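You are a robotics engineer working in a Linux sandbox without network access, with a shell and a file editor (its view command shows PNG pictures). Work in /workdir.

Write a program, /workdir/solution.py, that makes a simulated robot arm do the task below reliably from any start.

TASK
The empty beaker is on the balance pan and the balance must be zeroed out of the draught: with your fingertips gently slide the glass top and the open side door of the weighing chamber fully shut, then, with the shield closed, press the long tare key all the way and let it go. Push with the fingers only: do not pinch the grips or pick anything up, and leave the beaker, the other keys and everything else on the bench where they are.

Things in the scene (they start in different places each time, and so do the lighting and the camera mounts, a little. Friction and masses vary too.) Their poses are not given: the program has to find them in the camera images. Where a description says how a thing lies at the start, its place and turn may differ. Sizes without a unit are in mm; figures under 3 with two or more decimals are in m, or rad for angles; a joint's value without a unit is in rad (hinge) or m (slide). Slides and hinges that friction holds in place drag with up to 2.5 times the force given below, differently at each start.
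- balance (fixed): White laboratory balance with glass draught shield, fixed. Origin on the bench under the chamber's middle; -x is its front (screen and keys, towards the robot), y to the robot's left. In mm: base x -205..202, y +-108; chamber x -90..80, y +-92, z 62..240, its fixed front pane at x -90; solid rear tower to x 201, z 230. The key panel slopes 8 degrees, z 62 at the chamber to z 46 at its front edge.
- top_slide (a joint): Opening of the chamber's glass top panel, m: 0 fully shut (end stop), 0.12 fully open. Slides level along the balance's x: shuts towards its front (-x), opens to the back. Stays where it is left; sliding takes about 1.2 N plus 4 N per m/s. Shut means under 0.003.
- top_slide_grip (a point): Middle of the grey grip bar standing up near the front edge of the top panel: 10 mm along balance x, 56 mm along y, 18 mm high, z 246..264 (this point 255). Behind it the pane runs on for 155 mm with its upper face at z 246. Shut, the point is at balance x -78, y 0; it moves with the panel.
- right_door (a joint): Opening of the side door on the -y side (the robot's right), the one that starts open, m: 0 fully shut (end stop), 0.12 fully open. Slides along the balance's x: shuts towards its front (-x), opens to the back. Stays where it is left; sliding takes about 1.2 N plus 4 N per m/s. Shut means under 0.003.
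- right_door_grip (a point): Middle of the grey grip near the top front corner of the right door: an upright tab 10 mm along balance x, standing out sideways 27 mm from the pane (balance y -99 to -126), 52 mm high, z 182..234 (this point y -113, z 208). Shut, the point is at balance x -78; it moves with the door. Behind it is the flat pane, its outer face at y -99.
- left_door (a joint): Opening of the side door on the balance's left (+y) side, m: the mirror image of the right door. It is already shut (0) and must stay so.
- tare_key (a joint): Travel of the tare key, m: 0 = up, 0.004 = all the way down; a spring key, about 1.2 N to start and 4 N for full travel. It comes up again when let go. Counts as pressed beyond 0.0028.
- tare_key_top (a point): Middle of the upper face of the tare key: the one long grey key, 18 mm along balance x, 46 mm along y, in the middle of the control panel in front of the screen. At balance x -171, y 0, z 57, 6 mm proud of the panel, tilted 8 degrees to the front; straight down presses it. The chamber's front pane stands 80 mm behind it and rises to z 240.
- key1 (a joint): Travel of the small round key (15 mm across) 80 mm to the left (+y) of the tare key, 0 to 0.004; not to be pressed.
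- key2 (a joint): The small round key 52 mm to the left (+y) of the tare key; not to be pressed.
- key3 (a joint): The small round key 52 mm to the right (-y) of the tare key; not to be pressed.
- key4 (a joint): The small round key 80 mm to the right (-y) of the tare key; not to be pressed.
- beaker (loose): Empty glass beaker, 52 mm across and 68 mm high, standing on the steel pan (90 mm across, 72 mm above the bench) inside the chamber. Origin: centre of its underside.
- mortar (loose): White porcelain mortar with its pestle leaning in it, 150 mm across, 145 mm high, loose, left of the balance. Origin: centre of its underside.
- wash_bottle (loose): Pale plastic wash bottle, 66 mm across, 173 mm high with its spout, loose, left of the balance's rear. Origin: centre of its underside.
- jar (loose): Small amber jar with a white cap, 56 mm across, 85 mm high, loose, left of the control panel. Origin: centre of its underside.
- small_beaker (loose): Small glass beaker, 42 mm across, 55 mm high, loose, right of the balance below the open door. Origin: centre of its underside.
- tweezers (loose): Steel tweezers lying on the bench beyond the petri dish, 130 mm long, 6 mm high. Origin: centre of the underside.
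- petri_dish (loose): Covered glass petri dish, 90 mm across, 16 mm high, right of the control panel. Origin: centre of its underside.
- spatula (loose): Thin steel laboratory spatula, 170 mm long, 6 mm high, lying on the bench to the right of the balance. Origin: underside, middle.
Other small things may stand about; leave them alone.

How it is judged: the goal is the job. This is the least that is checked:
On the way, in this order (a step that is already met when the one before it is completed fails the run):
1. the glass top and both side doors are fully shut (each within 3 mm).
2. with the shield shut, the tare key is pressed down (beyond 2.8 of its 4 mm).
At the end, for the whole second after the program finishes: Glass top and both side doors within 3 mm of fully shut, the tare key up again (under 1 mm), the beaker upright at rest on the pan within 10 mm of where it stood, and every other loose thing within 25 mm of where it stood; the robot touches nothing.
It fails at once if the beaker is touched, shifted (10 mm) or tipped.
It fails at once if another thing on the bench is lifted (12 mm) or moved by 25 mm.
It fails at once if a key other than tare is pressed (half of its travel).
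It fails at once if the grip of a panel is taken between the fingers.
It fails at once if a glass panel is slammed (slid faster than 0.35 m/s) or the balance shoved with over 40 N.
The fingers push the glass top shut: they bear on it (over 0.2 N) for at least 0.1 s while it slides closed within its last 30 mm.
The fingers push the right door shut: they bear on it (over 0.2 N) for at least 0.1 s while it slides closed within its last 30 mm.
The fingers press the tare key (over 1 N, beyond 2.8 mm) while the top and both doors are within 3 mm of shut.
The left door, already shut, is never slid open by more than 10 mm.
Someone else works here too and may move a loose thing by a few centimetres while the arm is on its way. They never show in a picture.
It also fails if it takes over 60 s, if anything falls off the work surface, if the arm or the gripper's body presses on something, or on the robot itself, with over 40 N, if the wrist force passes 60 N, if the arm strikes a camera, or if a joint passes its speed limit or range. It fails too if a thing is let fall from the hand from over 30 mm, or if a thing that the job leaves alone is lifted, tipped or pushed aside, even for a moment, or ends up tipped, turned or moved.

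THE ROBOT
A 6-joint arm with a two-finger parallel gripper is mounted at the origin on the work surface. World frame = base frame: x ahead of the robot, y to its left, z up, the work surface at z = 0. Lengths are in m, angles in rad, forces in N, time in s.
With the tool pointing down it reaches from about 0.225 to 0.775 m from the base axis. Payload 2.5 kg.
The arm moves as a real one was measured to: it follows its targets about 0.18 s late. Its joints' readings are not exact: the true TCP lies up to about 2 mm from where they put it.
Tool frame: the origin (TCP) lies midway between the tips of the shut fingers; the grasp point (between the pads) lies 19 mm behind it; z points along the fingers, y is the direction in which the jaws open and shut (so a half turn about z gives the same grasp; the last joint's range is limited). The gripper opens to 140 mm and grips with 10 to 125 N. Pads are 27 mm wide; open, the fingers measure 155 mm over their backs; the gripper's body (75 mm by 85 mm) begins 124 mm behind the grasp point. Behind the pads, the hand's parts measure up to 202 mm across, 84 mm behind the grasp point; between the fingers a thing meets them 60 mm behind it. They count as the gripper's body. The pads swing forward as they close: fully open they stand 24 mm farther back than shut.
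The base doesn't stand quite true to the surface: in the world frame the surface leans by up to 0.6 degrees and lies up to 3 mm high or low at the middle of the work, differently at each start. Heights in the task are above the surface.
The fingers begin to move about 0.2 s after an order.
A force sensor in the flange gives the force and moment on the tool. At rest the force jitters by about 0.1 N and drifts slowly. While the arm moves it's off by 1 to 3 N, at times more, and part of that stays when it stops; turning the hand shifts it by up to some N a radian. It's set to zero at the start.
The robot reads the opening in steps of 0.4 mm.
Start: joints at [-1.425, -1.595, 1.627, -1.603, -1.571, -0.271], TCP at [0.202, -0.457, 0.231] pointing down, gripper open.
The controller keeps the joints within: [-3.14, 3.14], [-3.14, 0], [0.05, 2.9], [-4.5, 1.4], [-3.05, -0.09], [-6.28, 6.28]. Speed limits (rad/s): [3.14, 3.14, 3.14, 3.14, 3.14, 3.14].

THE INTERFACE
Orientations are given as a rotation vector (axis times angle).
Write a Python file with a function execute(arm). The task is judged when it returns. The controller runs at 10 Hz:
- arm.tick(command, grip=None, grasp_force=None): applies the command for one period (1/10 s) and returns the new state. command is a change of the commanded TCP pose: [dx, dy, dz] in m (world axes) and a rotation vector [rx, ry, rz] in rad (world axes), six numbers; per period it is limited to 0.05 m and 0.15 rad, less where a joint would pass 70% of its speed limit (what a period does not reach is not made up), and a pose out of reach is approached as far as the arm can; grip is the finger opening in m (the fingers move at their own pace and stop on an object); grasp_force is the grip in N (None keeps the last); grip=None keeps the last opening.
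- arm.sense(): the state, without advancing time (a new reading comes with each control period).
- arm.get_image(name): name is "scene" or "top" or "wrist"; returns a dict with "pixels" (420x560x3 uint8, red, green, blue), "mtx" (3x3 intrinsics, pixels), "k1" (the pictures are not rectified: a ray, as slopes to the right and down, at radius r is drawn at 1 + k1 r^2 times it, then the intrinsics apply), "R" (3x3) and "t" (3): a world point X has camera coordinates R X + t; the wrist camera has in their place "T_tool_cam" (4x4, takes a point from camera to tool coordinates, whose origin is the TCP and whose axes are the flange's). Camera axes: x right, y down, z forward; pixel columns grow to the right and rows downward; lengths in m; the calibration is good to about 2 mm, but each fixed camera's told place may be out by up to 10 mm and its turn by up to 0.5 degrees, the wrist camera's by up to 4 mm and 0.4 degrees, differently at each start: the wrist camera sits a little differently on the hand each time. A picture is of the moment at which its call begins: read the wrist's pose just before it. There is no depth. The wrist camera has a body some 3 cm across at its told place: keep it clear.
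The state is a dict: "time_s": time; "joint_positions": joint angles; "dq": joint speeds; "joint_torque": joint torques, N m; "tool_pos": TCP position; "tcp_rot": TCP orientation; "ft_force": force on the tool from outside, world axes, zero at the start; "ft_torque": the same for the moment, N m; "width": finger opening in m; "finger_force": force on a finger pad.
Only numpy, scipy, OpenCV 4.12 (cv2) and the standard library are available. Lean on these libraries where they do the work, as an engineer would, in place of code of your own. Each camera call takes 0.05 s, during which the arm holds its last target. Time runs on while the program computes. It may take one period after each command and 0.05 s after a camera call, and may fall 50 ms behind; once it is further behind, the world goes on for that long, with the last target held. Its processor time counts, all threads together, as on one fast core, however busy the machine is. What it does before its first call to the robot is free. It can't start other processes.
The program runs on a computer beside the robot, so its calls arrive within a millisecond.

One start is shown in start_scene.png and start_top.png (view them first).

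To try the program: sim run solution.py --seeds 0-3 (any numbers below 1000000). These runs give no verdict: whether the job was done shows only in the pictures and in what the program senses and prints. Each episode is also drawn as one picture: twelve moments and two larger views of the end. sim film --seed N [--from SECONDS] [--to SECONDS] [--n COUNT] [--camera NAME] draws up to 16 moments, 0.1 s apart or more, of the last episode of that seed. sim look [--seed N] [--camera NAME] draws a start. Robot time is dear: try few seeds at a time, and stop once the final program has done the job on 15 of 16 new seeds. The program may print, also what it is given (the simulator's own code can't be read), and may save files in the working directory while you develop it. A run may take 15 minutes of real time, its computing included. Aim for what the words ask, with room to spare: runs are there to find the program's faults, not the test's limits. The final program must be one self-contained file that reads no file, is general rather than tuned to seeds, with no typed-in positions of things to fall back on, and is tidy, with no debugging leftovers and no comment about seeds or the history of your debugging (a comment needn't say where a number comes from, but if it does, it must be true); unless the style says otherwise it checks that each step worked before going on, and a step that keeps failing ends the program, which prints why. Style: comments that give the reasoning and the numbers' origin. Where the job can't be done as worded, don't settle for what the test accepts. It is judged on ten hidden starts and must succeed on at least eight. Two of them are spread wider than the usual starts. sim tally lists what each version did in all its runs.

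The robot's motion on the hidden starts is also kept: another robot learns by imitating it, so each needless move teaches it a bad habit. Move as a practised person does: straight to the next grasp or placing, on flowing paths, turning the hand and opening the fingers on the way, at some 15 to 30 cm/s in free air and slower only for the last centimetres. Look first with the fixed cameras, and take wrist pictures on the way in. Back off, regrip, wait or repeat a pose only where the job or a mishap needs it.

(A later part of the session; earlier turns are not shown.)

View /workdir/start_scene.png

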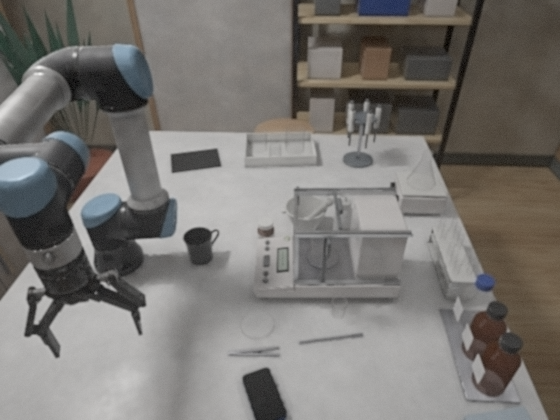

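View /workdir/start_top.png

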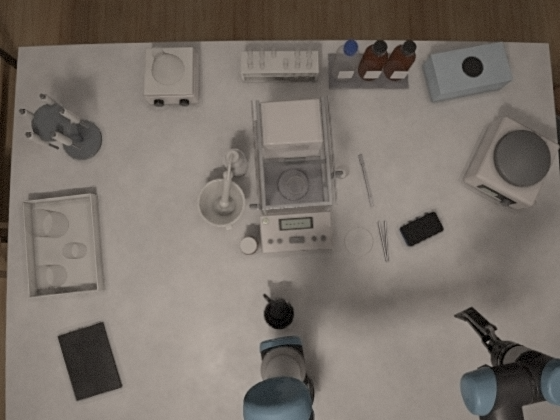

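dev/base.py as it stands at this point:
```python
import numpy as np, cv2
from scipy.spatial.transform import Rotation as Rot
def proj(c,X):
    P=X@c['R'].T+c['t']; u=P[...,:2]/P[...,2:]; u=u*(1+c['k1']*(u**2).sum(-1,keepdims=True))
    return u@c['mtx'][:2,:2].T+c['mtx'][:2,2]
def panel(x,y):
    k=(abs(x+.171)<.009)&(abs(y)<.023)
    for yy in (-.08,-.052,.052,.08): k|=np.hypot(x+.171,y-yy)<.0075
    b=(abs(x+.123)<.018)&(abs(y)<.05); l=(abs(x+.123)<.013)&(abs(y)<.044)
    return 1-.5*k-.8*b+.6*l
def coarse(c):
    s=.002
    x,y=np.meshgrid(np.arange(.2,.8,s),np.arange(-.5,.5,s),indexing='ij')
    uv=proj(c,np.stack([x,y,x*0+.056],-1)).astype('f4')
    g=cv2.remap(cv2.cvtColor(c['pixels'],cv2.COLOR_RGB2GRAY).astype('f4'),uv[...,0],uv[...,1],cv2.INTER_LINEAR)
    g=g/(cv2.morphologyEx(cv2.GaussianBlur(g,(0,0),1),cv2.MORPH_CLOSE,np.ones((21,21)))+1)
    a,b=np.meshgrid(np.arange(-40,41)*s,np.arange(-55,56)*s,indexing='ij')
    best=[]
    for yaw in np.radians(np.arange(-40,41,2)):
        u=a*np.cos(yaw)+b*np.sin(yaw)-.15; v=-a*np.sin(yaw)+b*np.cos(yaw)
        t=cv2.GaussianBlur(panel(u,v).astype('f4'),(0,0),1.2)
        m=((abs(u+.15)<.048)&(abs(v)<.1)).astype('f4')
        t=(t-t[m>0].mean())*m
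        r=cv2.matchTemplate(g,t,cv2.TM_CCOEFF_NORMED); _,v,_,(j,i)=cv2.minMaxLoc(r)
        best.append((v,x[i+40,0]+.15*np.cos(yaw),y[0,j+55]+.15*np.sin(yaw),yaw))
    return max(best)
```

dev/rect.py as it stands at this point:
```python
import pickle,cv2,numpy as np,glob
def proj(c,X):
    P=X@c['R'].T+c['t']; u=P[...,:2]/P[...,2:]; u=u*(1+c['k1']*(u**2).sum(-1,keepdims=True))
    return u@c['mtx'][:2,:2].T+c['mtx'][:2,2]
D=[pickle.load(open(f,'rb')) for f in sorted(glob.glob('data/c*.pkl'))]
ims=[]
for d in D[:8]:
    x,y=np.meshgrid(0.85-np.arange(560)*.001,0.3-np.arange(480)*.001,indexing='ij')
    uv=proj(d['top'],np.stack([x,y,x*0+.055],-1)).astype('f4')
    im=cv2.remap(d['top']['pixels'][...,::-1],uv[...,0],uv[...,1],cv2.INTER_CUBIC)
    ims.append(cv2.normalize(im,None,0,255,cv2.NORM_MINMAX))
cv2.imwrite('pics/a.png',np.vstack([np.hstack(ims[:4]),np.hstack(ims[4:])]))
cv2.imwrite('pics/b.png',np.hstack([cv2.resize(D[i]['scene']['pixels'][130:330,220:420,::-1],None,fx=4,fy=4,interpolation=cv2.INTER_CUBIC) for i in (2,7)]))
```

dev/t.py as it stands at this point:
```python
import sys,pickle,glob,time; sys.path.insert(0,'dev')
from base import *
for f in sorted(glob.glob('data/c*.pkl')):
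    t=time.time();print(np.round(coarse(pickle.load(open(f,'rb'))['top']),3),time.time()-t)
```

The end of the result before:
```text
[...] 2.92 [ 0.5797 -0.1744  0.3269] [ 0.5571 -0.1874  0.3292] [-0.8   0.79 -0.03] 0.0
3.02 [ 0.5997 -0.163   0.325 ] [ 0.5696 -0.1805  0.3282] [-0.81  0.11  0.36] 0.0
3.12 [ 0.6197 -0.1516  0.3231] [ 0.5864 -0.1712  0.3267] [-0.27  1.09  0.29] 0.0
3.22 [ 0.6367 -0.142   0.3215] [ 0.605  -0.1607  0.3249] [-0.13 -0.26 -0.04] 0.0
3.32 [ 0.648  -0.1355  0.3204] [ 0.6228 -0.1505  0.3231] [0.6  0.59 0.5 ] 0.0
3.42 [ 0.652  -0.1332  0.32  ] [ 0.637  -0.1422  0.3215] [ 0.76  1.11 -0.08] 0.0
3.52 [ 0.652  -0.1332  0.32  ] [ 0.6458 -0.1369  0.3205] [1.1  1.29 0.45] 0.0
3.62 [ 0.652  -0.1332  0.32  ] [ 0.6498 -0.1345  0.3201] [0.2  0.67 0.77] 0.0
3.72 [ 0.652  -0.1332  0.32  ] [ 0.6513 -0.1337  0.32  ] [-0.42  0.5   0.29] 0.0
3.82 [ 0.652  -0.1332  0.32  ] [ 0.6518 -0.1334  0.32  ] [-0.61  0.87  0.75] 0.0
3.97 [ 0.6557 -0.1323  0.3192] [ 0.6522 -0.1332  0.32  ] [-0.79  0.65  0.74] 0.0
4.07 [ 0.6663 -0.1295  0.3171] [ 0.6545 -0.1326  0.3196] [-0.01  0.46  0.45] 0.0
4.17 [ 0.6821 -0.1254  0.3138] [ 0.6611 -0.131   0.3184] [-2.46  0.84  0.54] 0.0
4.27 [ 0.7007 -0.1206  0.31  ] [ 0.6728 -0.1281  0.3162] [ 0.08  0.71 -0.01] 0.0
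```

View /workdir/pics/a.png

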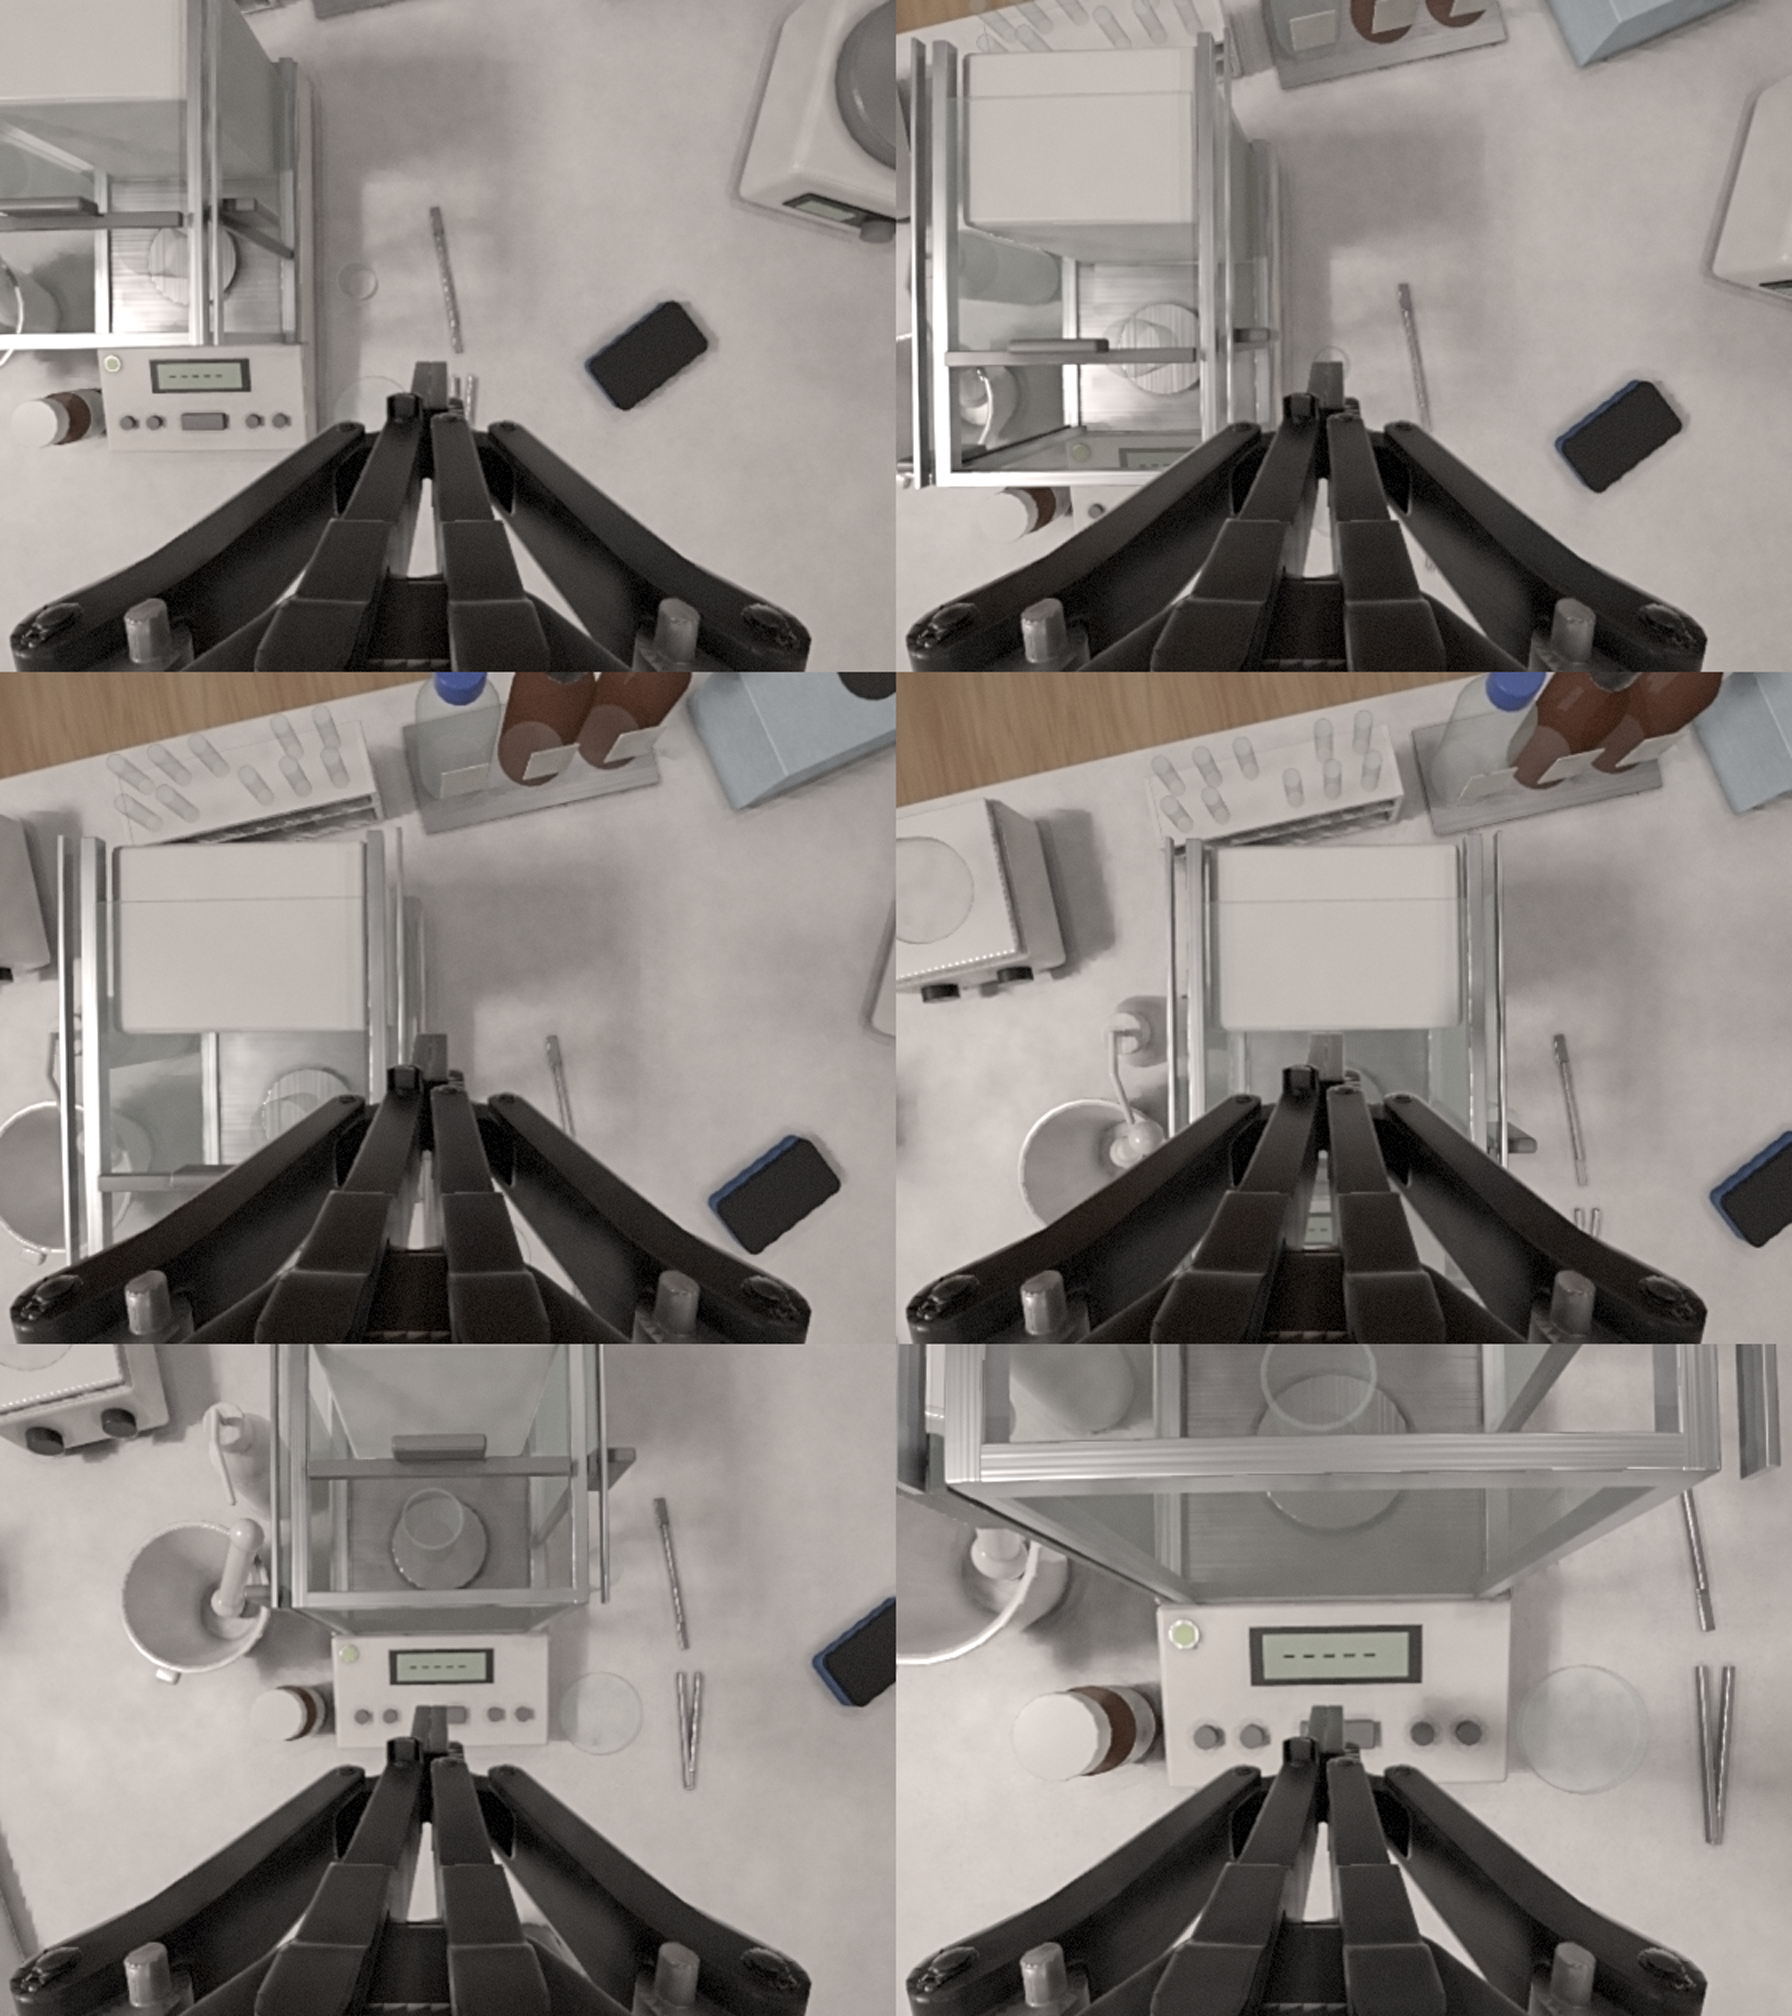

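```bash
cd /workdir; cat > dev/geo.py <<'E'
import sys,pickle; sys.path.insert(0,'dev')
from base import *
from scipy.optimize import least_squares
d=pickle.load(open('data/f0.pkl','rb'))
def cam(s,c):
    T=np.eye(4);T[:3,:3]=Rot.from_rotvec(s['tcp_rot']).as_matrix();T[:3,3]=s['tool_pos'];T=np.linalg.inv(T@c['T_tool_cam'])
    return dict(c,R=T[:3,:3],t=T[:3,3])
C=[cam(*l) for l in d['L']]
obs={0:[(128,422),(155,422),(254,421),(281,421)],4:[(361,1717),(390,1716),(496,1714),(525,1713)],5:[(1208,1737),(1253,1736),(1422,1733),(1468,1732)]}
K=np.array([[-.171,y,.056] for y in (.08,.052,-.052,-.08)])
def W(p,X): return Rot.from_euler('z',p[3]).apply(X.reshape(-1,3)).reshape(X.shape)+p[:3]
def res(p): return np.concatenate([(proj(C[i],W(p,K))-((np.array(o)%[896,672]+.5)/1.6-.5)).ravel() for i,o in obs.items()])
r=least_squares(res,[.68,.02,0,.03]);p=r.x;print(p,r.fun.round(1))
def view(i,f,ar,br,s):
    a,b=np.meshgrid(np.arange(ar[0],ar[1],-s),np.arange(br[0],br[1],-s),indexing='ij')
    uv=proj(C[i],W(p,f(a,b)/1000)).astype('f4')
    im=cv2.remap(C[i]['pixels'][...,::-1],uv[...,0],uv[...,1],cv2.INTER_CUBIC)
    for v in range(ar[1]//10*10,ar[0],10):
        k=int((ar[0]-v)/s);cv2.line(im,(0,k),(12,k),(0,0,255));cv2.putText(im,str(v),(14,k+4),0,.35,(0,0,255))
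    for v in range(br[1]//10*10,br[0],10):
        k=int((br[0]-v)/s);cv2.line(im,(k,0),(k,12),(0,0,255));cv2.putText(im,str(v),(k-10,24),0,.33,(0,0,255))
    return im
pan=lambda a,b:np.stack([a,b,62+(a+90)*.1405],-1)
top=lambda a,b:np.stack([a,b,a*0+246],-1)
cv2.imwrite('pics/a.png',np.vstack([np.hstack([view(i,pan,(-80,-210),(120,-120),.25) for i in (0,5)]),np.hstack([view(i,top,(50,-100),(100,-140),.25) for i in (0,1)]),np.hstack([view(i,top,(50,-100),(100,-140),.25) for i in (4,5)])]))
cv2.imwrite('pics/b.png',np.hstack([cv2.resize(C[0]['pixels'][210:290,230:310,::-1],None,fx=10,fy=10,interpolation=cv2.INTER_CUBIC),cv2.resize(C[0]['pixels'][100:180,110:190,::-1],None,fx=10,fy=10,interpolation=cv2.INTER_CUBIC)]))
T=np.linalg.inv(C[0]['T_tool_cam']);print(proj(dict(C[0],R=T[:3,:3],t=T[:3,3]),np.array([[.0135,-.0073,0],[.0135,.0073,0],[.0135,.0073,-.03]])))
for c in C: print((Rot.from_euler('z',-p[3]).apply(-c['R'].T@c['t']-p[:3])*1000).round())
E
python3 dev/geo.py
```

View /workdir/pics/a.png

View /workdir/pics/b.png

```text
[ 0.70392547  0.02635621 -0.00668076 -0.19074808] [-0.1 -1.6 -0.6 -1.9 -1.1 -2.2 -1.3 -2.4  0.7 -0.   0.1  0.3 -1.2  0.4
 -1.9  0.7  0.8  0.9  1.   1.   0.9  1.   0.5  1.1]
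[[259.03317785 221.47575801]
 [278.60591548 221.48945723]
 [279.11517908 232.61494244]]
[ -91. -250.  569.]
[   0. -172.  560.]
[  91. -128.  540.]
[ 93.  -4. 550.]
[-137.    1.  550.]
[-138.    1.  360.]
```

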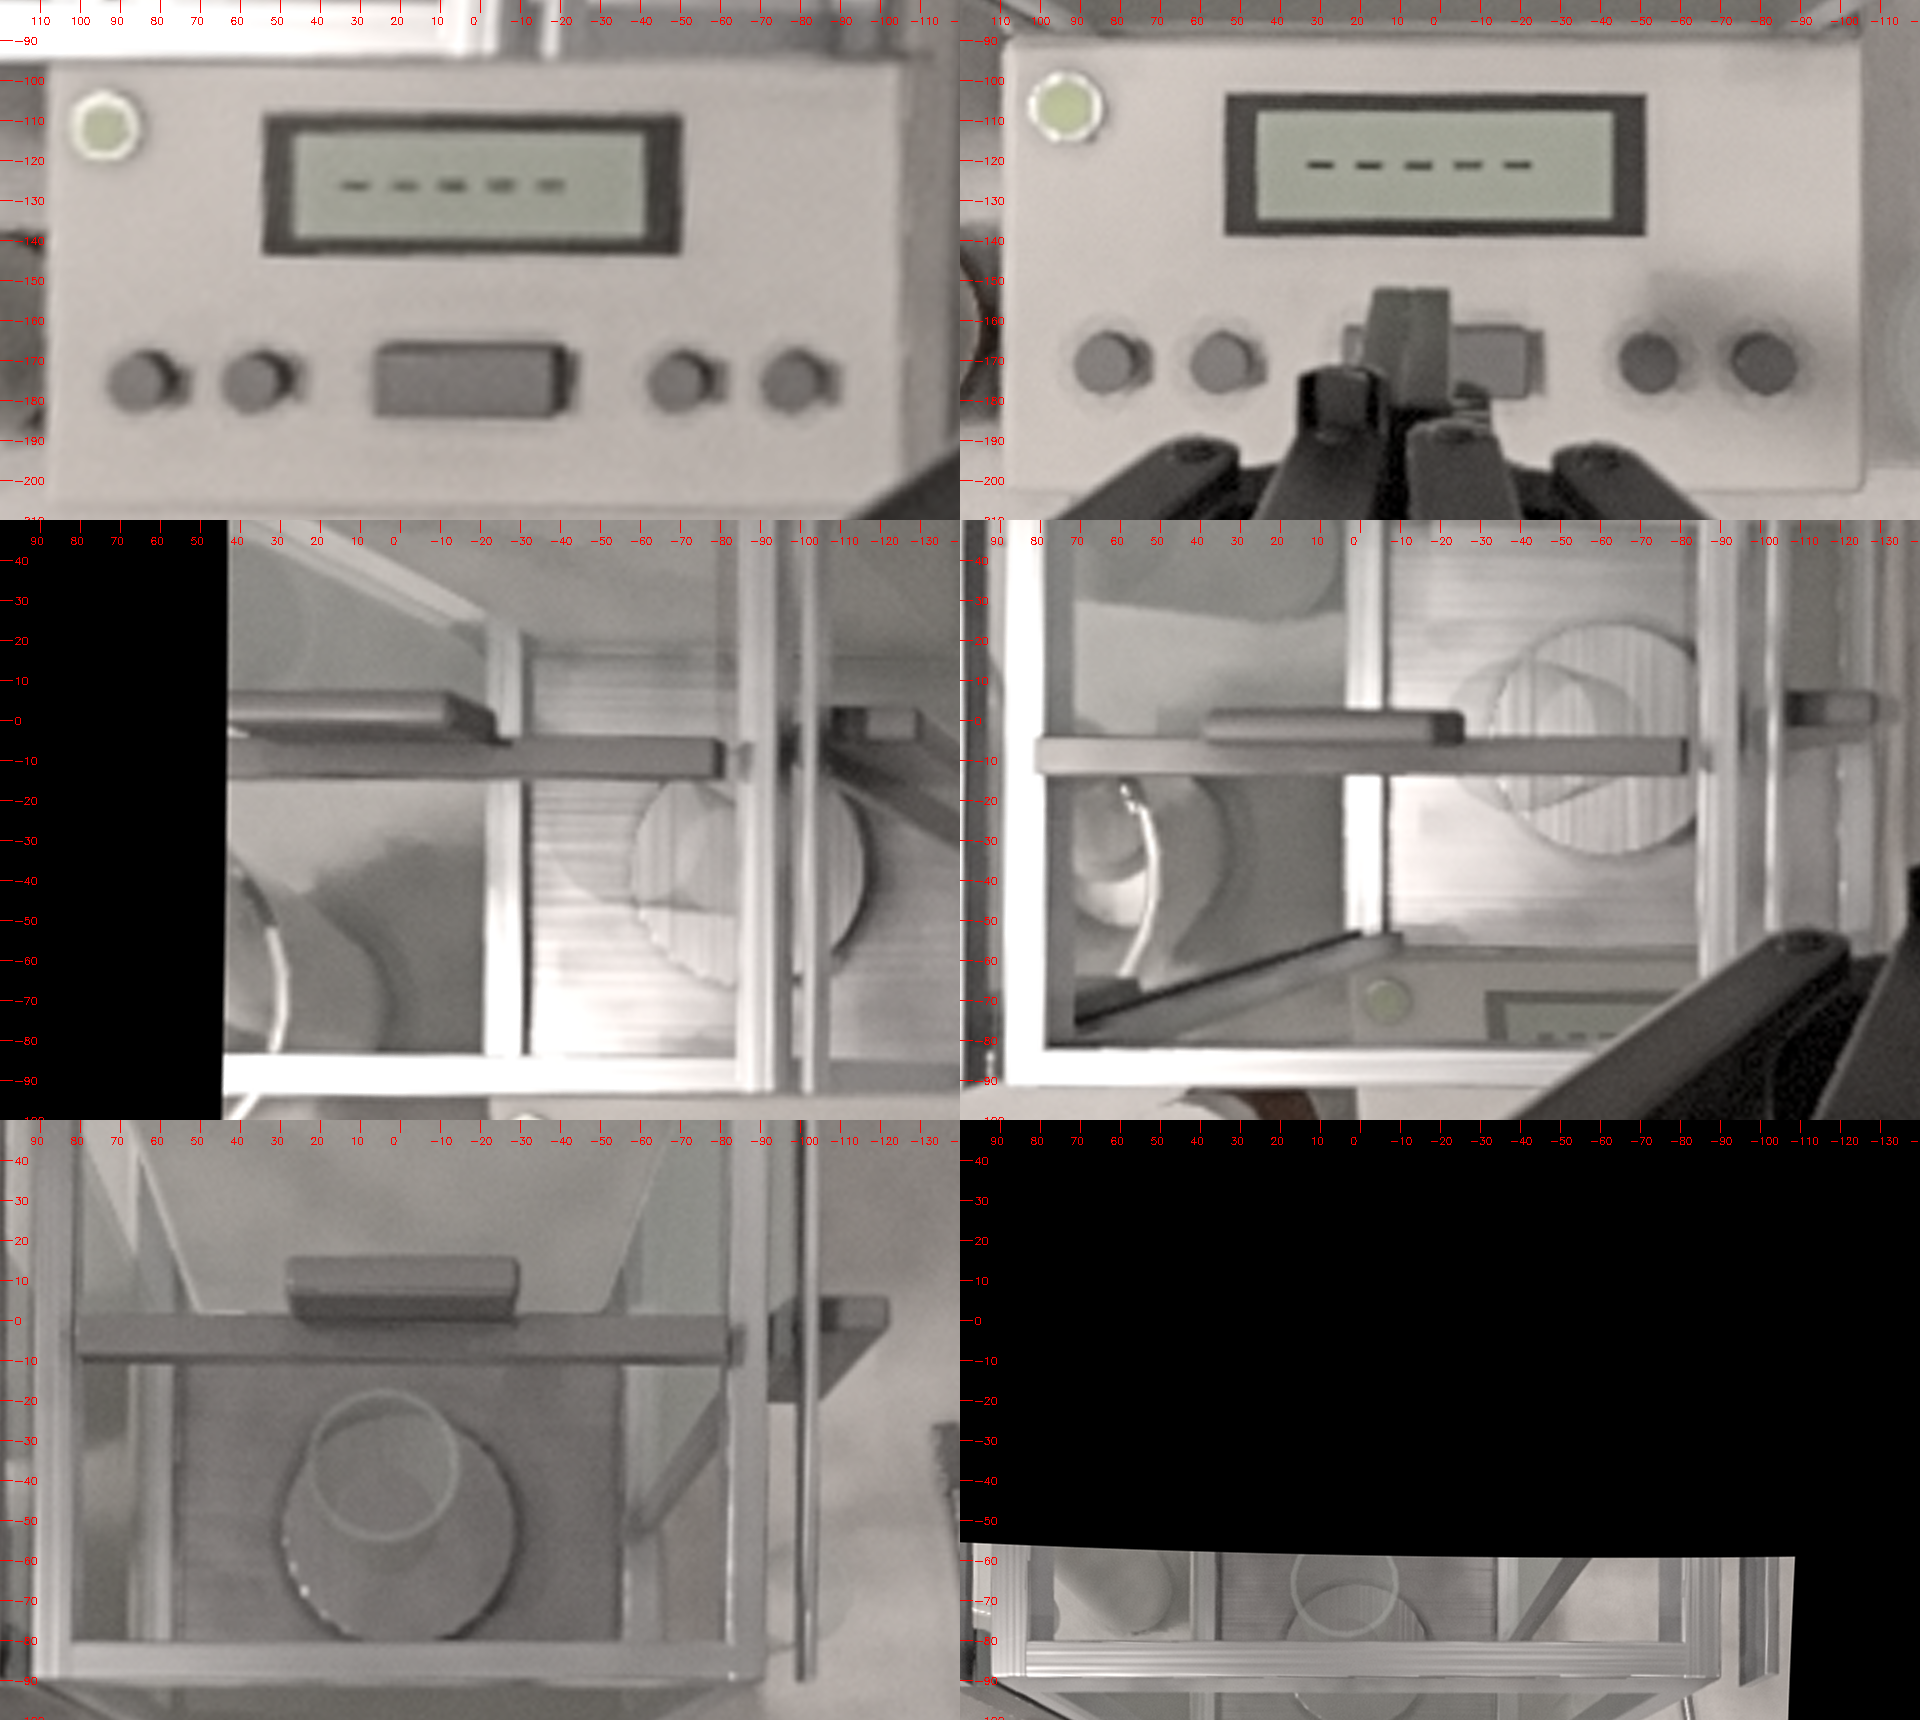

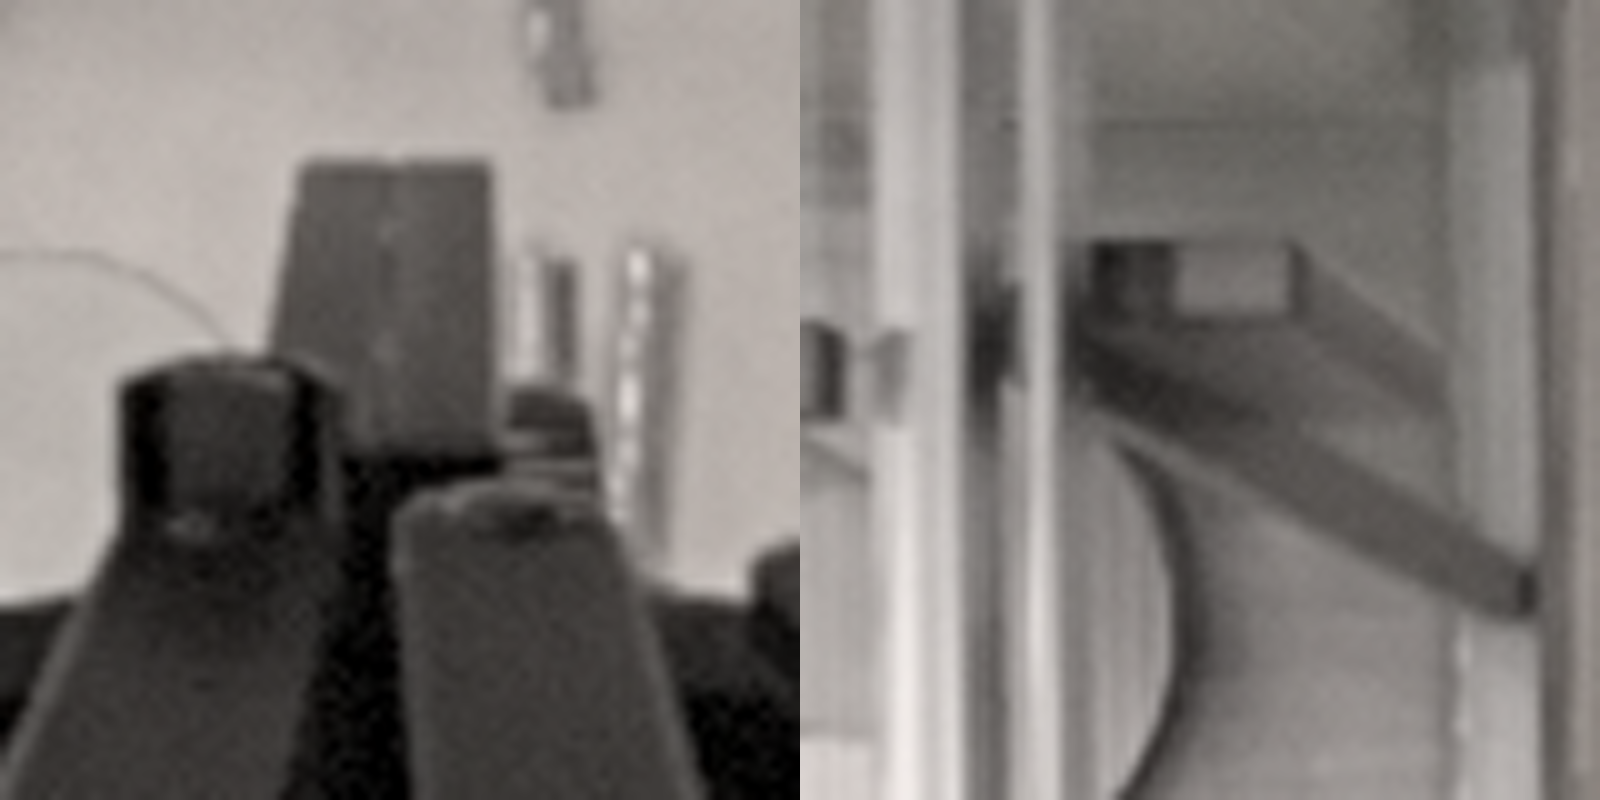

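```bash
cd /workdir; cat > solution.py <<'E'
"""Shut the balance's draught shield with the closed fingertips, then press its tare key.

The top camera finds the key panel, which places the balance to a centimetre or two. Wrist
pictures taken on the way in bring that down to a few millimetres and show how far each pane
stands open. The end stops of the panes and of the key are then found by touch.

Lengths are in m. Unless a name says "world", points are in the balance's frame: x towards its
back, y to the robot's left, z up from the bench. "Given" figures come from the task
description; "measured" ones were read off rectified wrist pictures.
"""
import cv2
import numpy as np
from scipy.interpolate import CubicHermiteSpline
from scipy.optimize import least_squares
from scipy.spatial.transform import Rotation

PERIOD = 0.1
ATTEMPTS = 3

# ---- The balance ----
KEY_X, KEY_Z = -0.171, 0.057                    # top of the tare key (given)
KEY_TRAVEL = 0.004                              # given
ROUND_KEYS_Y = (-0.080, -0.052, 0.052, 0.080)   # given
SCREEN_X = -0.1215                              # middle of the screen (measured)
GRIP_BACK_X = -0.073                            # rear face of either grip when shut (given)
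FULL_OPENING = 0.12                             # given
STRIP_X = (-0.090, -0.080)                      # dark strip on a shut pane's front edge (measured)

# ---- The hand ----
# The fingers point 10 degrees towards the balance's back. That is close to the key's own 8 degree
# slope, adds reach behind the grips, and holds the wrist camera some 2.5 cm clear of the front
# pane during the press. The jaws lie along y: their thin side fits the door's tab, and a pane is
# pushed with the pads' edges, so no grip can get between them.
TILT = np.radians(10)
HAND = Rotation.from_euler("y", -TILT) * Rotation.from_euler("x", np.pi)
PAD_HALF_WIDTH = 0.0135                         # given
TIP_HALF_THICKNESS = 0.0073                     # of the shut fingers (measured)


class Mishap(Exception):
    """A step did not work; the message says how."""


class Pane:
    """A sliding pane: the line the TCP follows to push it, and where its edge strip is seen."""

    def __init__(self, name, y, z, grip_top, strip_from, strip_to):
        self.name, self.y, self.z = name, y, z
        self.strip_yz = np.linspace(strip_from, strip_to, 40)
        # The leaning fingers meet the grip at its upper rear edge.
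        self.shut_x = GRIP_BACK_X + PAD_HALF_WIDTH / np.cos(TILT) + (grip_top - z) * np.tan(TILT)


# Door: the fingers clear its guide rail (out to y -0.105, measured) by 9 mm and cover 12 mm of the
# tab. Top: their lowest edge clears the glass by 8 mm and covers 10 mm of the bar.
DOOR = Pane("right door", -0.121, 0.215, 0.234, (-0.099, 0.080), (-0.099, 0.200))
TOP = Pane("glass top", 0.0, 0.256, 0.264, (-0.076, 0.247), (0.076, 0.247))


# ---------------------------------------------------------------- seeing

def to_world(pose, points):
    """Balance-frame points in the world; pose is (x, y, z, yaw)."""
    c, s = np.cos(pose[3]), np.sin(pose[3])
    return np.asarray(points) @ np.array([[c, s, 0], [-s, c, 0], [0, 0, 1]]) + pose[:3]


def project(picture, world_to_camera, points):
    """Pixel positions of points, lens distortion included."""
    p = points @ world_to_camera[:3, :3].T + world_to_camera[:3, 3]
    slopes = p[..., :2] / p[..., 2:]
    slopes = slopes * (1 + picture["k1"] * (slopes ** 2).sum(-1, keepdims=True))
    return slopes @ picture["mtx"][:2, :2].T + picture["mtx"][:2, 2]


def transform(rotvec, shift):
    matrix = np.eye(4)
    matrix[:3, :3] = cv2.Rodrigues(np.asarray(rotvec, float))[0]
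    matrix[:3, 3] = shift
    return matrix


def sample(picture, pixels):
    """Log brightness at pixel positions: in logs, contrast does not depend on the lighting."""
    grey = cv2.cvtColor(picture["pixels"], cv2.COLOR_RGB2GRAY).astype(np.float32)
    values = cv2.remap(grey, pixels.astype(np.float32), None, cv2.INTER_LINEAR,
                       borderMode=cv2.BORDER_REPLICATE)
    return np.log(values + 20)


def grid(centre, half_size, step):
    """x and y over a rectangle; x runs down the rows."""
    nx, ny = np.round(np.divide(half_size, step)).astype(int)
    return np.meshgrid(centre[0] + step * np.arange(-nx, nx + 1),
                       centre[1] + step * np.arange(-ny, ny + 1), indexing="ij")


def on_panel(x, y, proud):
    """Points `proud` above the key panel, which falls 8 degrees from z 0.062 at x -0.090."""
    return np.stack([x, y, 0.062 + (x + 0.090) * np.tan(np.radians(8)) + proud], -1)


def draw_panel(centre, half_size, step):
    """The panel's look: keys (sizes given) and screen (sizes and shades measured)."""
    x, y = grid(centre, half_size, step)

    def cover(distance):    # soft edges, about as blurred as the rectified pictures
        return np.clip(0.5 - distance / (3 * step), 0, 1)

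    def box(centre_x, half_x, half_y):
        return cover(np.maximum(abs(x - centre_x) - half_x, abs(y) - half_y))

    keys = box(KEY_X, 0.009, 0.023)
    keys += sum(cover(np.hypot(x - KEY_X, y - key_y) - 0.0075) for key_y in ROUND_KEYS_Y)
    screen = 0.9 * box(SCREEN_X, 0.0175, 0.0525) - 0.75 * box(SCREEN_X, 0.0137, 0.0445)
    return (-0.45 * keys - screen).astype(np.float32)


def match(image, template):
    """Best correlation, and its sub-pixel (row, column) offset from the image's centre."""
    scores = cv2.matchTemplate(image, template, cv2.TM_CCOEFF_NORMED)
    peak = np.array(np.unravel_index(scores.argmax(), scores.shape))
    if (peak == 0).any() or (peak == np.array(scores.shape) - 1).any():
        return 0.0, np.zeros(2)     # on the border: the true peak lies outside the search
    offset = peak - (np.array(scores.shape) - 1) / 2
    for axis, step in enumerate(np.eye(2, dtype=int)):
        before, at, after = (scores[tuple(peak + k * step)] for k in (-1, 0, 1))
        offset[axis] += 0.5 * (before - after) / min(before - 2 * at + after, -1e-9)
    return float(scores.max()), offset


# The part of the panel that holds the screen and the keys.
PANEL_CENTRE, PANEL_HALF = np.array([-0.146, 0.0]), np.array([0.048, 0.096])

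# Landmarks as (centre, half size, height above the panel): both ends of the screen, and the round
# keys, whose dark outline (top and side together) is centred a little below their tops.
LANDMARKS = ([((SCREEN_X, y), (0.022, 0.011), 0.001) for y in (-0.047, 0.047)]
             + [((KEY_X, y), (0.013, 0.013), 0.004) for y in ROUND_KEYS_Y])


def find_balance(picture):
    """Rough pose of the balance from the top camera: the panel's pattern, tried at every turn."""
    step, centre = 0.002, np.array([0.50, 0.0])     # the search spans the arm's reach ahead
    x, y = grid(centre, (0.40, 0.55), step)
    world_to_camera = np.vstack([np.c_[picture["R"], picture["t"]], [0, 0, 0, 1]])
    plan = sample(picture, project(picture, world_to_camera, np.dstack([x, y, 0 * x + KEY_Z])))
    # Keep only small dark marks, so that shadows across the panel do not count.
    plan = cv2.GaussianBlur(plan, (0, 0), 0.8)
    plan = -cv2.morphologyEx(plan, cv2.MORPH_BLACKHAT, np.ones((25, 25), np.uint8))
    template = cv2.GaussianBlur(draw_panel(PANEL_CENTRE, PANEL_HALF, step), (0, 0), 1.0)
    rows, columns = plan.shape
    candidates = []
    for degrees in range(-45, 46, 3):
        turn = cv2.getRotationMatrix2D(((columns - 1) / 2, (rows - 1) / 2), -degrees, 1)
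        score, offset = match(cv2.warpAffine(plan, turn, (columns, rows)), template)
        candidates.append((score, np.radians(degrees), offset))
    score, yaw, offset = max(candidates, key=lambda c: c[0])
    if score < 0.55:
        raise Mishap(f"the top camera does not show the key panel (best match {score:.2f})")
    origin = to_world(np.r_[centre, 0, yaw], np.r_[offset * step - PANEL_CENTRE, 0])
    return np.r_[origin, yaw]


class Balance:
    """What is known of the balance: its pose, refined with every wrist picture."""

    TIP = np.array([PAD_HALF_WIDTH, 0, 0])      # tool frame: the tip's edge that the camera sees

    def __init__(self, pose):
        self.pose = pose
        self.mount_error = np.zeros(6)          # of the wrist camera: rotation vector and shift
        self.sightings = []                     # (picture, landmark points, their pixels)
        self.tip_sightings = []                 # (picture, pixel)

    def world(self, points):
        return to_world(self.pose, points)

    def local(self, world_point):
        return self.turn().inv().apply(world_point - self.pose[:3])

    def turn(self):
        return Rotation.from_euler("z", self.pose[3])

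    @staticmethod
    def _tool_to_camera(picture, mount_error):
        return np.linalg.inv(picture["T_tool_cam"] @ transform(mount_error[:3], mount_error[3:]))

    def _pixels(self, picture, points):
        to_camera = self._tool_to_camera(picture, self.mount_error) @ picture["world_to_tool"]
        return project(picture, to_camera, self.world(points))

    def _find_on_panel(self, picture, centre, half_size, proud, guess, search, step):
        """Correlation and apparent shift of a part of the panel, within `search` of `guess`."""
        x, y = grid(np.add(centre, guess), np.add(half_size, search), step)
        patch = sample(picture, self._pixels(picture, on_panel(x, y, proud)))
        score, offset = match(patch, draw_panel(centre, half_size, step))
        return score, guess + offset * step

    def _sight_tip(self, picture):
        """Find the shut fingertips: they tie the loosely mounted camera to the TCP."""
        to_camera = self._tool_to_camera(picture, np.zeros(6))
        step, half_size, search = 0.0005, np.array([0.005, 0.012]), 0.008

        def outline(x, y):      # the plane of the tips, as seen from the camera
            return project(picture, to_camera, np.stack([x, y, 0 * x], -1))

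        x, y = grid(self.TIP, half_size, step)
        inside = np.maximum(x - self.TIP[0], abs(y) - TIP_HALF_THICKNESS)
        template = np.clip(inside / (1.5 * step), -1, 1).astype(np.float32)
        patch = sample(picture, outline(*grid(self.TIP, half_size + search, step)))
        score, offset = match(patch, template)
        if score > 0.85:        # less means clutter behind the tips
            self.tip_sightings.append((picture, outline(*(self.TIP[:2] + offset * step))))

    def observe(self, picture):
        """Refine the pose with a wrist picture. False if the panel does not show in it."""
        # The top camera's errors (10 mm and 0.5 degrees at 1.25 m) add up to about 22 mm.
        score, shift = self._find_on_panel(picture, PANEL_CENTRE, PANEL_HALF, 0.002,
                                           np.zeros(2), 0.035, 0.001)
        if score < 0.4:
            return False
        points, seen = [], []
        for centre, half_size, proud in LANDMARKS:
            score, own_shift = self._find_on_panel(picture, centre, half_size, proud,
                                                   shift, 0.007, 0.0005)
            if score > 0.7:
                points.append(on_panel(*centre, proud))
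                seen.append(on_panel(*(centre + own_shift), proud))
        if len(points) < 4:
            return False
        self.sightings.append((picture, np.array(points), self._pixels(picture, np.array(seen))))
        self._sight_tip(picture)
        fit = least_squares(self._misfit, np.r_[self.pose, self.mount_error], loss="soft_l1",
                            f_scale=2.0, x_scale=0.002, ftol=1e-3, max_nfev=12)
        self.pose, self.mount_error = fit.x[:4], fit.x[4:]
        return True

    def _misfit(self, unknowns):
        """Errors in standard deviations: half a pixel, and about half of each given tolerance."""
        pose, mount_error = unknowns[:4], unknowns[4:]
        errors = [pose[2:3] / 0.0025, mount_error[:3] / np.radians(0.2), mount_error[3:] / 0.002]
        to_camera = self._tool_to_camera(self.sightings[0][0], mount_error)
        for picture, points, pixels in self.sightings:
            drawn = project(picture, to_camera @ picture["world_to_tool"], to_world(pose, points))
            errors.append((drawn - pixels).ravel() / 0.5)
        for picture, pixel in self.tip_sightings:
            errors.append((project(picture, to_camera, self.TIP) - pixel) / 0.5)
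        return np.concatenate(errors)

    def strip_scores(self, pane, picture, openings):
        """For each opening, how clearly the picture shows the pane's dark strip there."""
        step = openings[1] - openings[0]
        width, side = round((STRIP_X[1] - STRIP_X[0]) / step), round(0.002 / step)
        xs = STRIP_X[0] + openings[0] + step * np.arange(-side, len(openings) + width + side)
        points = np.dstack(np.broadcast_arrays(xs[:, None], *pane.strip_yz.T))
        pixels = self._pixels(picture, points)
        in_view = ((pixels > 0) & (pixels < picture["pixels"].shape[1::-1])).all(axis=(0, 2))
        if in_view.sum() < 10:
            return np.zeros(len(openings))
        shades = sample(picture, pixels[:, in_view])
        rise = shades[2 * side:] - shades[:-2 * side]
        # Averaging along the strip with a cap on each edge's weight favours long straight edges
        # over the short bright ones of the pan and the rails that show through the glass.
        rise = np.tanh(rise / 0.1).mean(axis=1)
        return rise[width:] - rise[:-width]

    def opening(self, pane, pictures):
        """How far the pane stands open, or None if the pictures do not tell."""
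        openings = np.arange(0.015, FULL_OPENING + 0.008, 0.001)
        scores = np.mean([self.strip_scores(pane, p, openings) for p in pictures], axis=0)
        best = scores.argmax()
        rival = scores[abs(openings - openings[best]) > 0.014].max()
        return openings[best] if scores[best] > max(0.5, 1.3 * rival) else None


# ---------------------------------------------------------------- moving

class Hand:
    """Moves the shut fingers along smooth curves in the balance's frame, minding the force."""

    BUMP = 12.0     # N: well above the sensor's 3 N of error plus 3.5 N of pane friction

    def __init__(self, arm, balance):
        self.arm, self.balance = arm, balance
        self.state = arm.sense()
        self.target = np.array(self.state["tool_pos"])      # commanded pose, world frame
        self.attitude = Rotation.from_rotvec(self.state["tcp_rot"])
        self.velocity = np.zeros(3)

    def position(self):
        return self.balance.local(self.state["tool_pos"])

    def force(self):
        return self.balance.turn().inv().apply(self.state["ft_force"])

    def command(self, world_target, turn=(0, 0, 0)):
        self.state = self.arm.tick(np.r_[world_target - self.target, turn], grip=0.0)
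        self.target = world_target
        self.attitude = Rotation.from_rotvec(turn) * self.attitude

    def glide(self, goal, velocity=(0, 0, 0), *, speed, guarded=True):
        """Curve on from the present motion, at a mean `speed`, to pass `goal` at `velocity`."""
        goal, velocity = self.balance.world(goal), self.balance.turn().apply(velocity)
        ticks = max(2, round(np.linalg.norm(goal - self.target) / speed / PERIOD))
        times = PERIOD * np.arange(ticks + 1)
        path = CubicHermiteSpline(times[[0, -1]], [self.target, goal], [self.velocity, velocity])
        turn = (self.balance.turn() * HAND * self.attitude.inv()).as_rotvec()
        shares = np.diff(0.5 - 0.5 * np.cos(np.pi * times / times[-1]))
        for point, share in zip(path(times[1:]), shares):
            self.command(point, turn * share)
            if guarded and np.linalg.norm(self.force()) > self.BUMP:
                self.halt()
                raise Mishap(f"the hand met something at {self.position().round(3)}")
        self.velocity = velocity

    def halt(self):
        """Drop the lead that the target has over the lagging arm, so it presses no further."""
        self.target, ahead = np.array(self.state["tool_pos"]), self.target
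        self.state = self.arm.tick(np.r_[self.target - ahead, 0, 0, 0])
        self.velocity = np.zeros(3)

    def feel(self, direction, speed, reach, resistance):
        """Creep on until the force against `direction` exceeds `resistance`; return the place."""
        step = self.balance.turn().apply(direction) * speed * PERIOD
        for _ in range(round(reach / speed / PERIOD)):
            self.command(self.target + step)
            if -self.force() @ direction > resistance:
                self.velocity = np.zeros(3)
                return self.position()
        self.velocity = np.zeros(3)
        return None

    def photograph(self):
        """A wrist picture, with the pose of the moment at which it is taken."""
        state = self.arm.sense()
        world_to_tool = np.linalg.inv(transform(state["tcp_rot"], state["tool_pos"]))
        return dict(self.arm.get_image("wrist"), world_to_tool=world_to_tool)


# ---------------------------------------------------------------- the job

CREEP = 0.010
GAP = 0.018
CLEAR_Z = 0.282


def fly_in(hand, balance):
    hand.glide((-0.120, -0.275, 0.305), (0.14, 0.14, 0.0), speed=0.22)
    pictures = [hand.photograph()]
    balance.observe(pictures[0])
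    hand.glide((-0.055, -0.205, 0.295), (0.13, 0.11, -0.04), speed=0.19)
    pictures.append(hand.photograph())
    balance.observe(pictures[1])
    if not balance.sightings:
        raise Mishap("the wrist camera does not show the key panel")
    return {pane: balance.opening(pane, pictures) for pane in (DOOR, TOP)}


def push_shut(hand, pane, start_x):
    hand.glide((start_x - 0.008, pane.y, pane.z), (-0.05, 0, 0), speed=0.06)
    hand.glide((pane.shut_x + 0.007, pane.y, pane.z), (-CREEP, 0, 0), speed=0.06)
    stop = hand.feel(np.array([-1.0, 0, 0]), CREEP, 0.022, hand.force()[0] + 4)
    print(pane.name, stop, pane.shut_x)
    hand.glide((stop[0] + 0.006, pane.y, pane.z), (0.04, 0, 0.02), speed=0.04, guarded=False)


def execute(arm):
    balance = Balance(find_balance(arm.get_image("top")))
    print(balance.pose)
    hand = Hand(arm, balance)
    openings = fly_in(hand, balance)
    print(balance.pose, balance.mount_error, list(openings.values()))
    x = DOOR.shut_x + (openings[DOOR] or FULL_OPENING) + GAP
    hand.glide((x + 0.004, DOOR.y - 0.008, 0.238), (0, 0.04, -0.07), speed=0.14)
    push_shut(hand, DOOR, x)
    x = TOP.shut_x + (openings[TOP] or FULL_OPENING) + GAP
    hand.glide((DOOR.shut_x + 0.045, DOOR.y + 0.004, 0.272), (0.10, 0.07, 0.06), speed=0.13)
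    hand.glide((x + 0.004, -0.015, 0.270), (0, 0.08, -0.04), speed=0.15)
    push_shut(hand, TOP, x)
    hand.glide((TOP.shut_x + 0.004, 0, 0.280), (-0.07, 0, 0.05), speed=0.07)
    hand.glide((-0.130, 0, 0.275), (-0.16, 0, -0.08), speed=0.15)
    hand.glide((-0.174, 0, 0.170), (0, 0, -0.2), speed=0.19)
    print(balance.observe(hand.photograph()), balance.pose, balance.mount_error)
    hand.glide((KEY_X, 0, KEY_Z + 0.006), (0, 0, -CREEP), speed=0.11)
    stop = hand.feel(np.array([0, 0, -1.0]), CREEP, 0.022, hand.force()[2] + 7)
    print(stop)
    hand.glide((KEY_X, 0, KEY_Z + 0.05), speed=0.08, guarded=False)
E
cat > dev/rec_tail.py <<'E'

import pickle as _pk, time as _tm
_execute=execute
class _Rec:
    def __init__(s,a): s.a=a; s.log=[]; s.pics=[]
    def sense(s): return s.a.sense()
    def tick(s,c,**k):
        r=s.a.tick(c,**k); s.log.append((np.array(c),r)); return r
    def get_image(s,n):
        st=s.a.sense(); r=s.a.get_image(n); s.pics.append((n,st,r)); return r
def execute(arm):
    np.set_printoptions(precision=4,suppress=True)
    r=_Rec(arm); B=[]
    init=Balance.__init__
    def i2(self,*a): init(self,*a); B.append(self)
    Balance.__init__=i2
    try: _execute(r)
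    finally:
        for _ in range(4): arm.tick(np.zeros(6))
        r.get_image('wrist'); r.get_image('scene')
        tag='%d'%(abs(r.pics[0][2]['t'][0])*1e7%1e6)
        print('tag',tag)
        _pk.dump(dict(log=r.log,pics=r.pics,pose=B[-1].pose if B else None,mount=B[-1].mount_error if B else None),open('/workdir/data/r_%s.pkl'%tag,'wb'))
E
cat > dev/t.py <<'E'
import sys,pickle,glob,time; sys.path.insert(0,'.')
from solution import *
import solution as S
np.set_printoptions(precision=4,suppress=True)
m=S.match; sc=[]
def m2(*a):
    r=m(*a); sc.append(round(r[0],2)); return r
S.match=m2
for f in sorted(glob.glob('data/c*.pkl')):
    sc.clear();t=time.process_time();print(find_balance(pickle.load(open(f,'rb'))['top']),time.process_time()-t,max(sc),np.median(sc))
d=pickle.load(open('data/f0.pkl','rb'))
b=Balance(find_balance(d['top']));print(b.pose)
P=[dict(c,world_to_tool=np.linalg.inv(transform(s['tcp_rot'],s['tool_pos']))) for s,c in d['L']]
for i in (0,4,5):
    sc.clear();t=time.process_time();print(b.observe(P[i]),b.pose,b.mount_error,time.process_time()-t,sc)
    print(b._misfit(np.r_[b.pose,b.mount_error]).round(1))
    print([b.opening(p,P[:1]) for p in (DOOR,TOP)])
E
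python3 dev/t.py
```

```text
[ 0.6515 -0.0499  0.     -0.2618] 0.2785587410000001 0.95 0.46
[0.6504 0.2267 0.     0.2094] 0.25989557800000007 0.95 0.44
[0.6832 0.0199 0.     0.0524] 0.2828530450000002 0.93 0.46
[ 0.7157  0.0279  0.     -0.2094] 0.30755022499999995 0.96 0.44
[ 1.1173  0.0053  0.     -0.6283] 0.29966553699999965 1.0 0.47
[ 0.6241  0.1736  0.     -0.1047] 0.29230788699999977 0.94 0.45
[ 0.5709  0.2119  0.     -0.1047] 0.2954605410000002 0.9 0.47
[ 1.1402 -0.0898  0.      0.576 ] 0.2652935910000003 0.94 0.43
[ 0.7157  0.0279  0.     -0.2094]
True [ 0.7038  0.0261 -0.0027 -0.184 ] [ 0.0001 -0.002   0.      0.0004 -0.0032 -0.0015] 0.03690785100000005 [0.87, 0.96, 0.96, 0.85, 0.83, 0.82, 0.82, 0.99]
[-1.1  0.  -0.6  0.   0.2 -1.6 -0.7  3.3 -1.9  1.6 -0.9 -0.4 -0.1 -1.1
  0.3 -0.7  1.3 -1.2  1.1  0.  -0.2]
[np.float64(0.08300000000000006), np.float64(0.07900000000000006)]
True [ 0.707   0.0244 -0.0035 -0.1997] [ 0.0006 -0.0017  0.0128  0.0003 -0.0031 -0.0019] 0.033638767000000236 [0.8, 0.96, 0.96, 0.9, 0.92, 0.95, 0.91, 0.91]
[-1.4  0.2 -0.5  3.7  0.2 -1.5 -0.9  3.2 -2.   1.7 -1.4 -0.7 -0.2 -1.3
  0.1 -0.8  0.7 -1.1  0.4  1.7 -0.9 -0.2 -0.4 -0.6  0.1 -0.7  0.6  0.5
  1.1  0.   1.2  0.4 -0.1 -0.4 -0.1]
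[np.float64(0.08400000000000006), np.float64(0.07900000000000006)]
True [ 0.7079  0.0247 -0.0047 -0.2003] [ 0.0033 -0.0021  0.0133  0.0005 -0.0025 -0.0025] 0.035312107000000204 [0.57, 0.99, 0.99, 0.87, 0.89, 0.85, 0.83, 0.99]
[-1.9  1.  -0.6  3.8  0.2 -1.2 -1.2  3.5 -1.9  2.4 -1.3 -0.7 -0.3 -1.2
 -0.  -0.2  0.6 -0.4  0.3  0.9 -0.8 -0.6 -0.3 -1.6 -0.  -1.6  0.5  0.1
  0.9 -0.3  1.1  1.8 -1.3  1.8 -0.5  0.4  0.1 -0.8  0.3 -0.1  0.6 -2.
  1.2  0.3 -0.1 -0.4 -0.1  0.1  0.1]
[np.float64(0.08400000000000006), np.float64(0.07900000000000006)]
```

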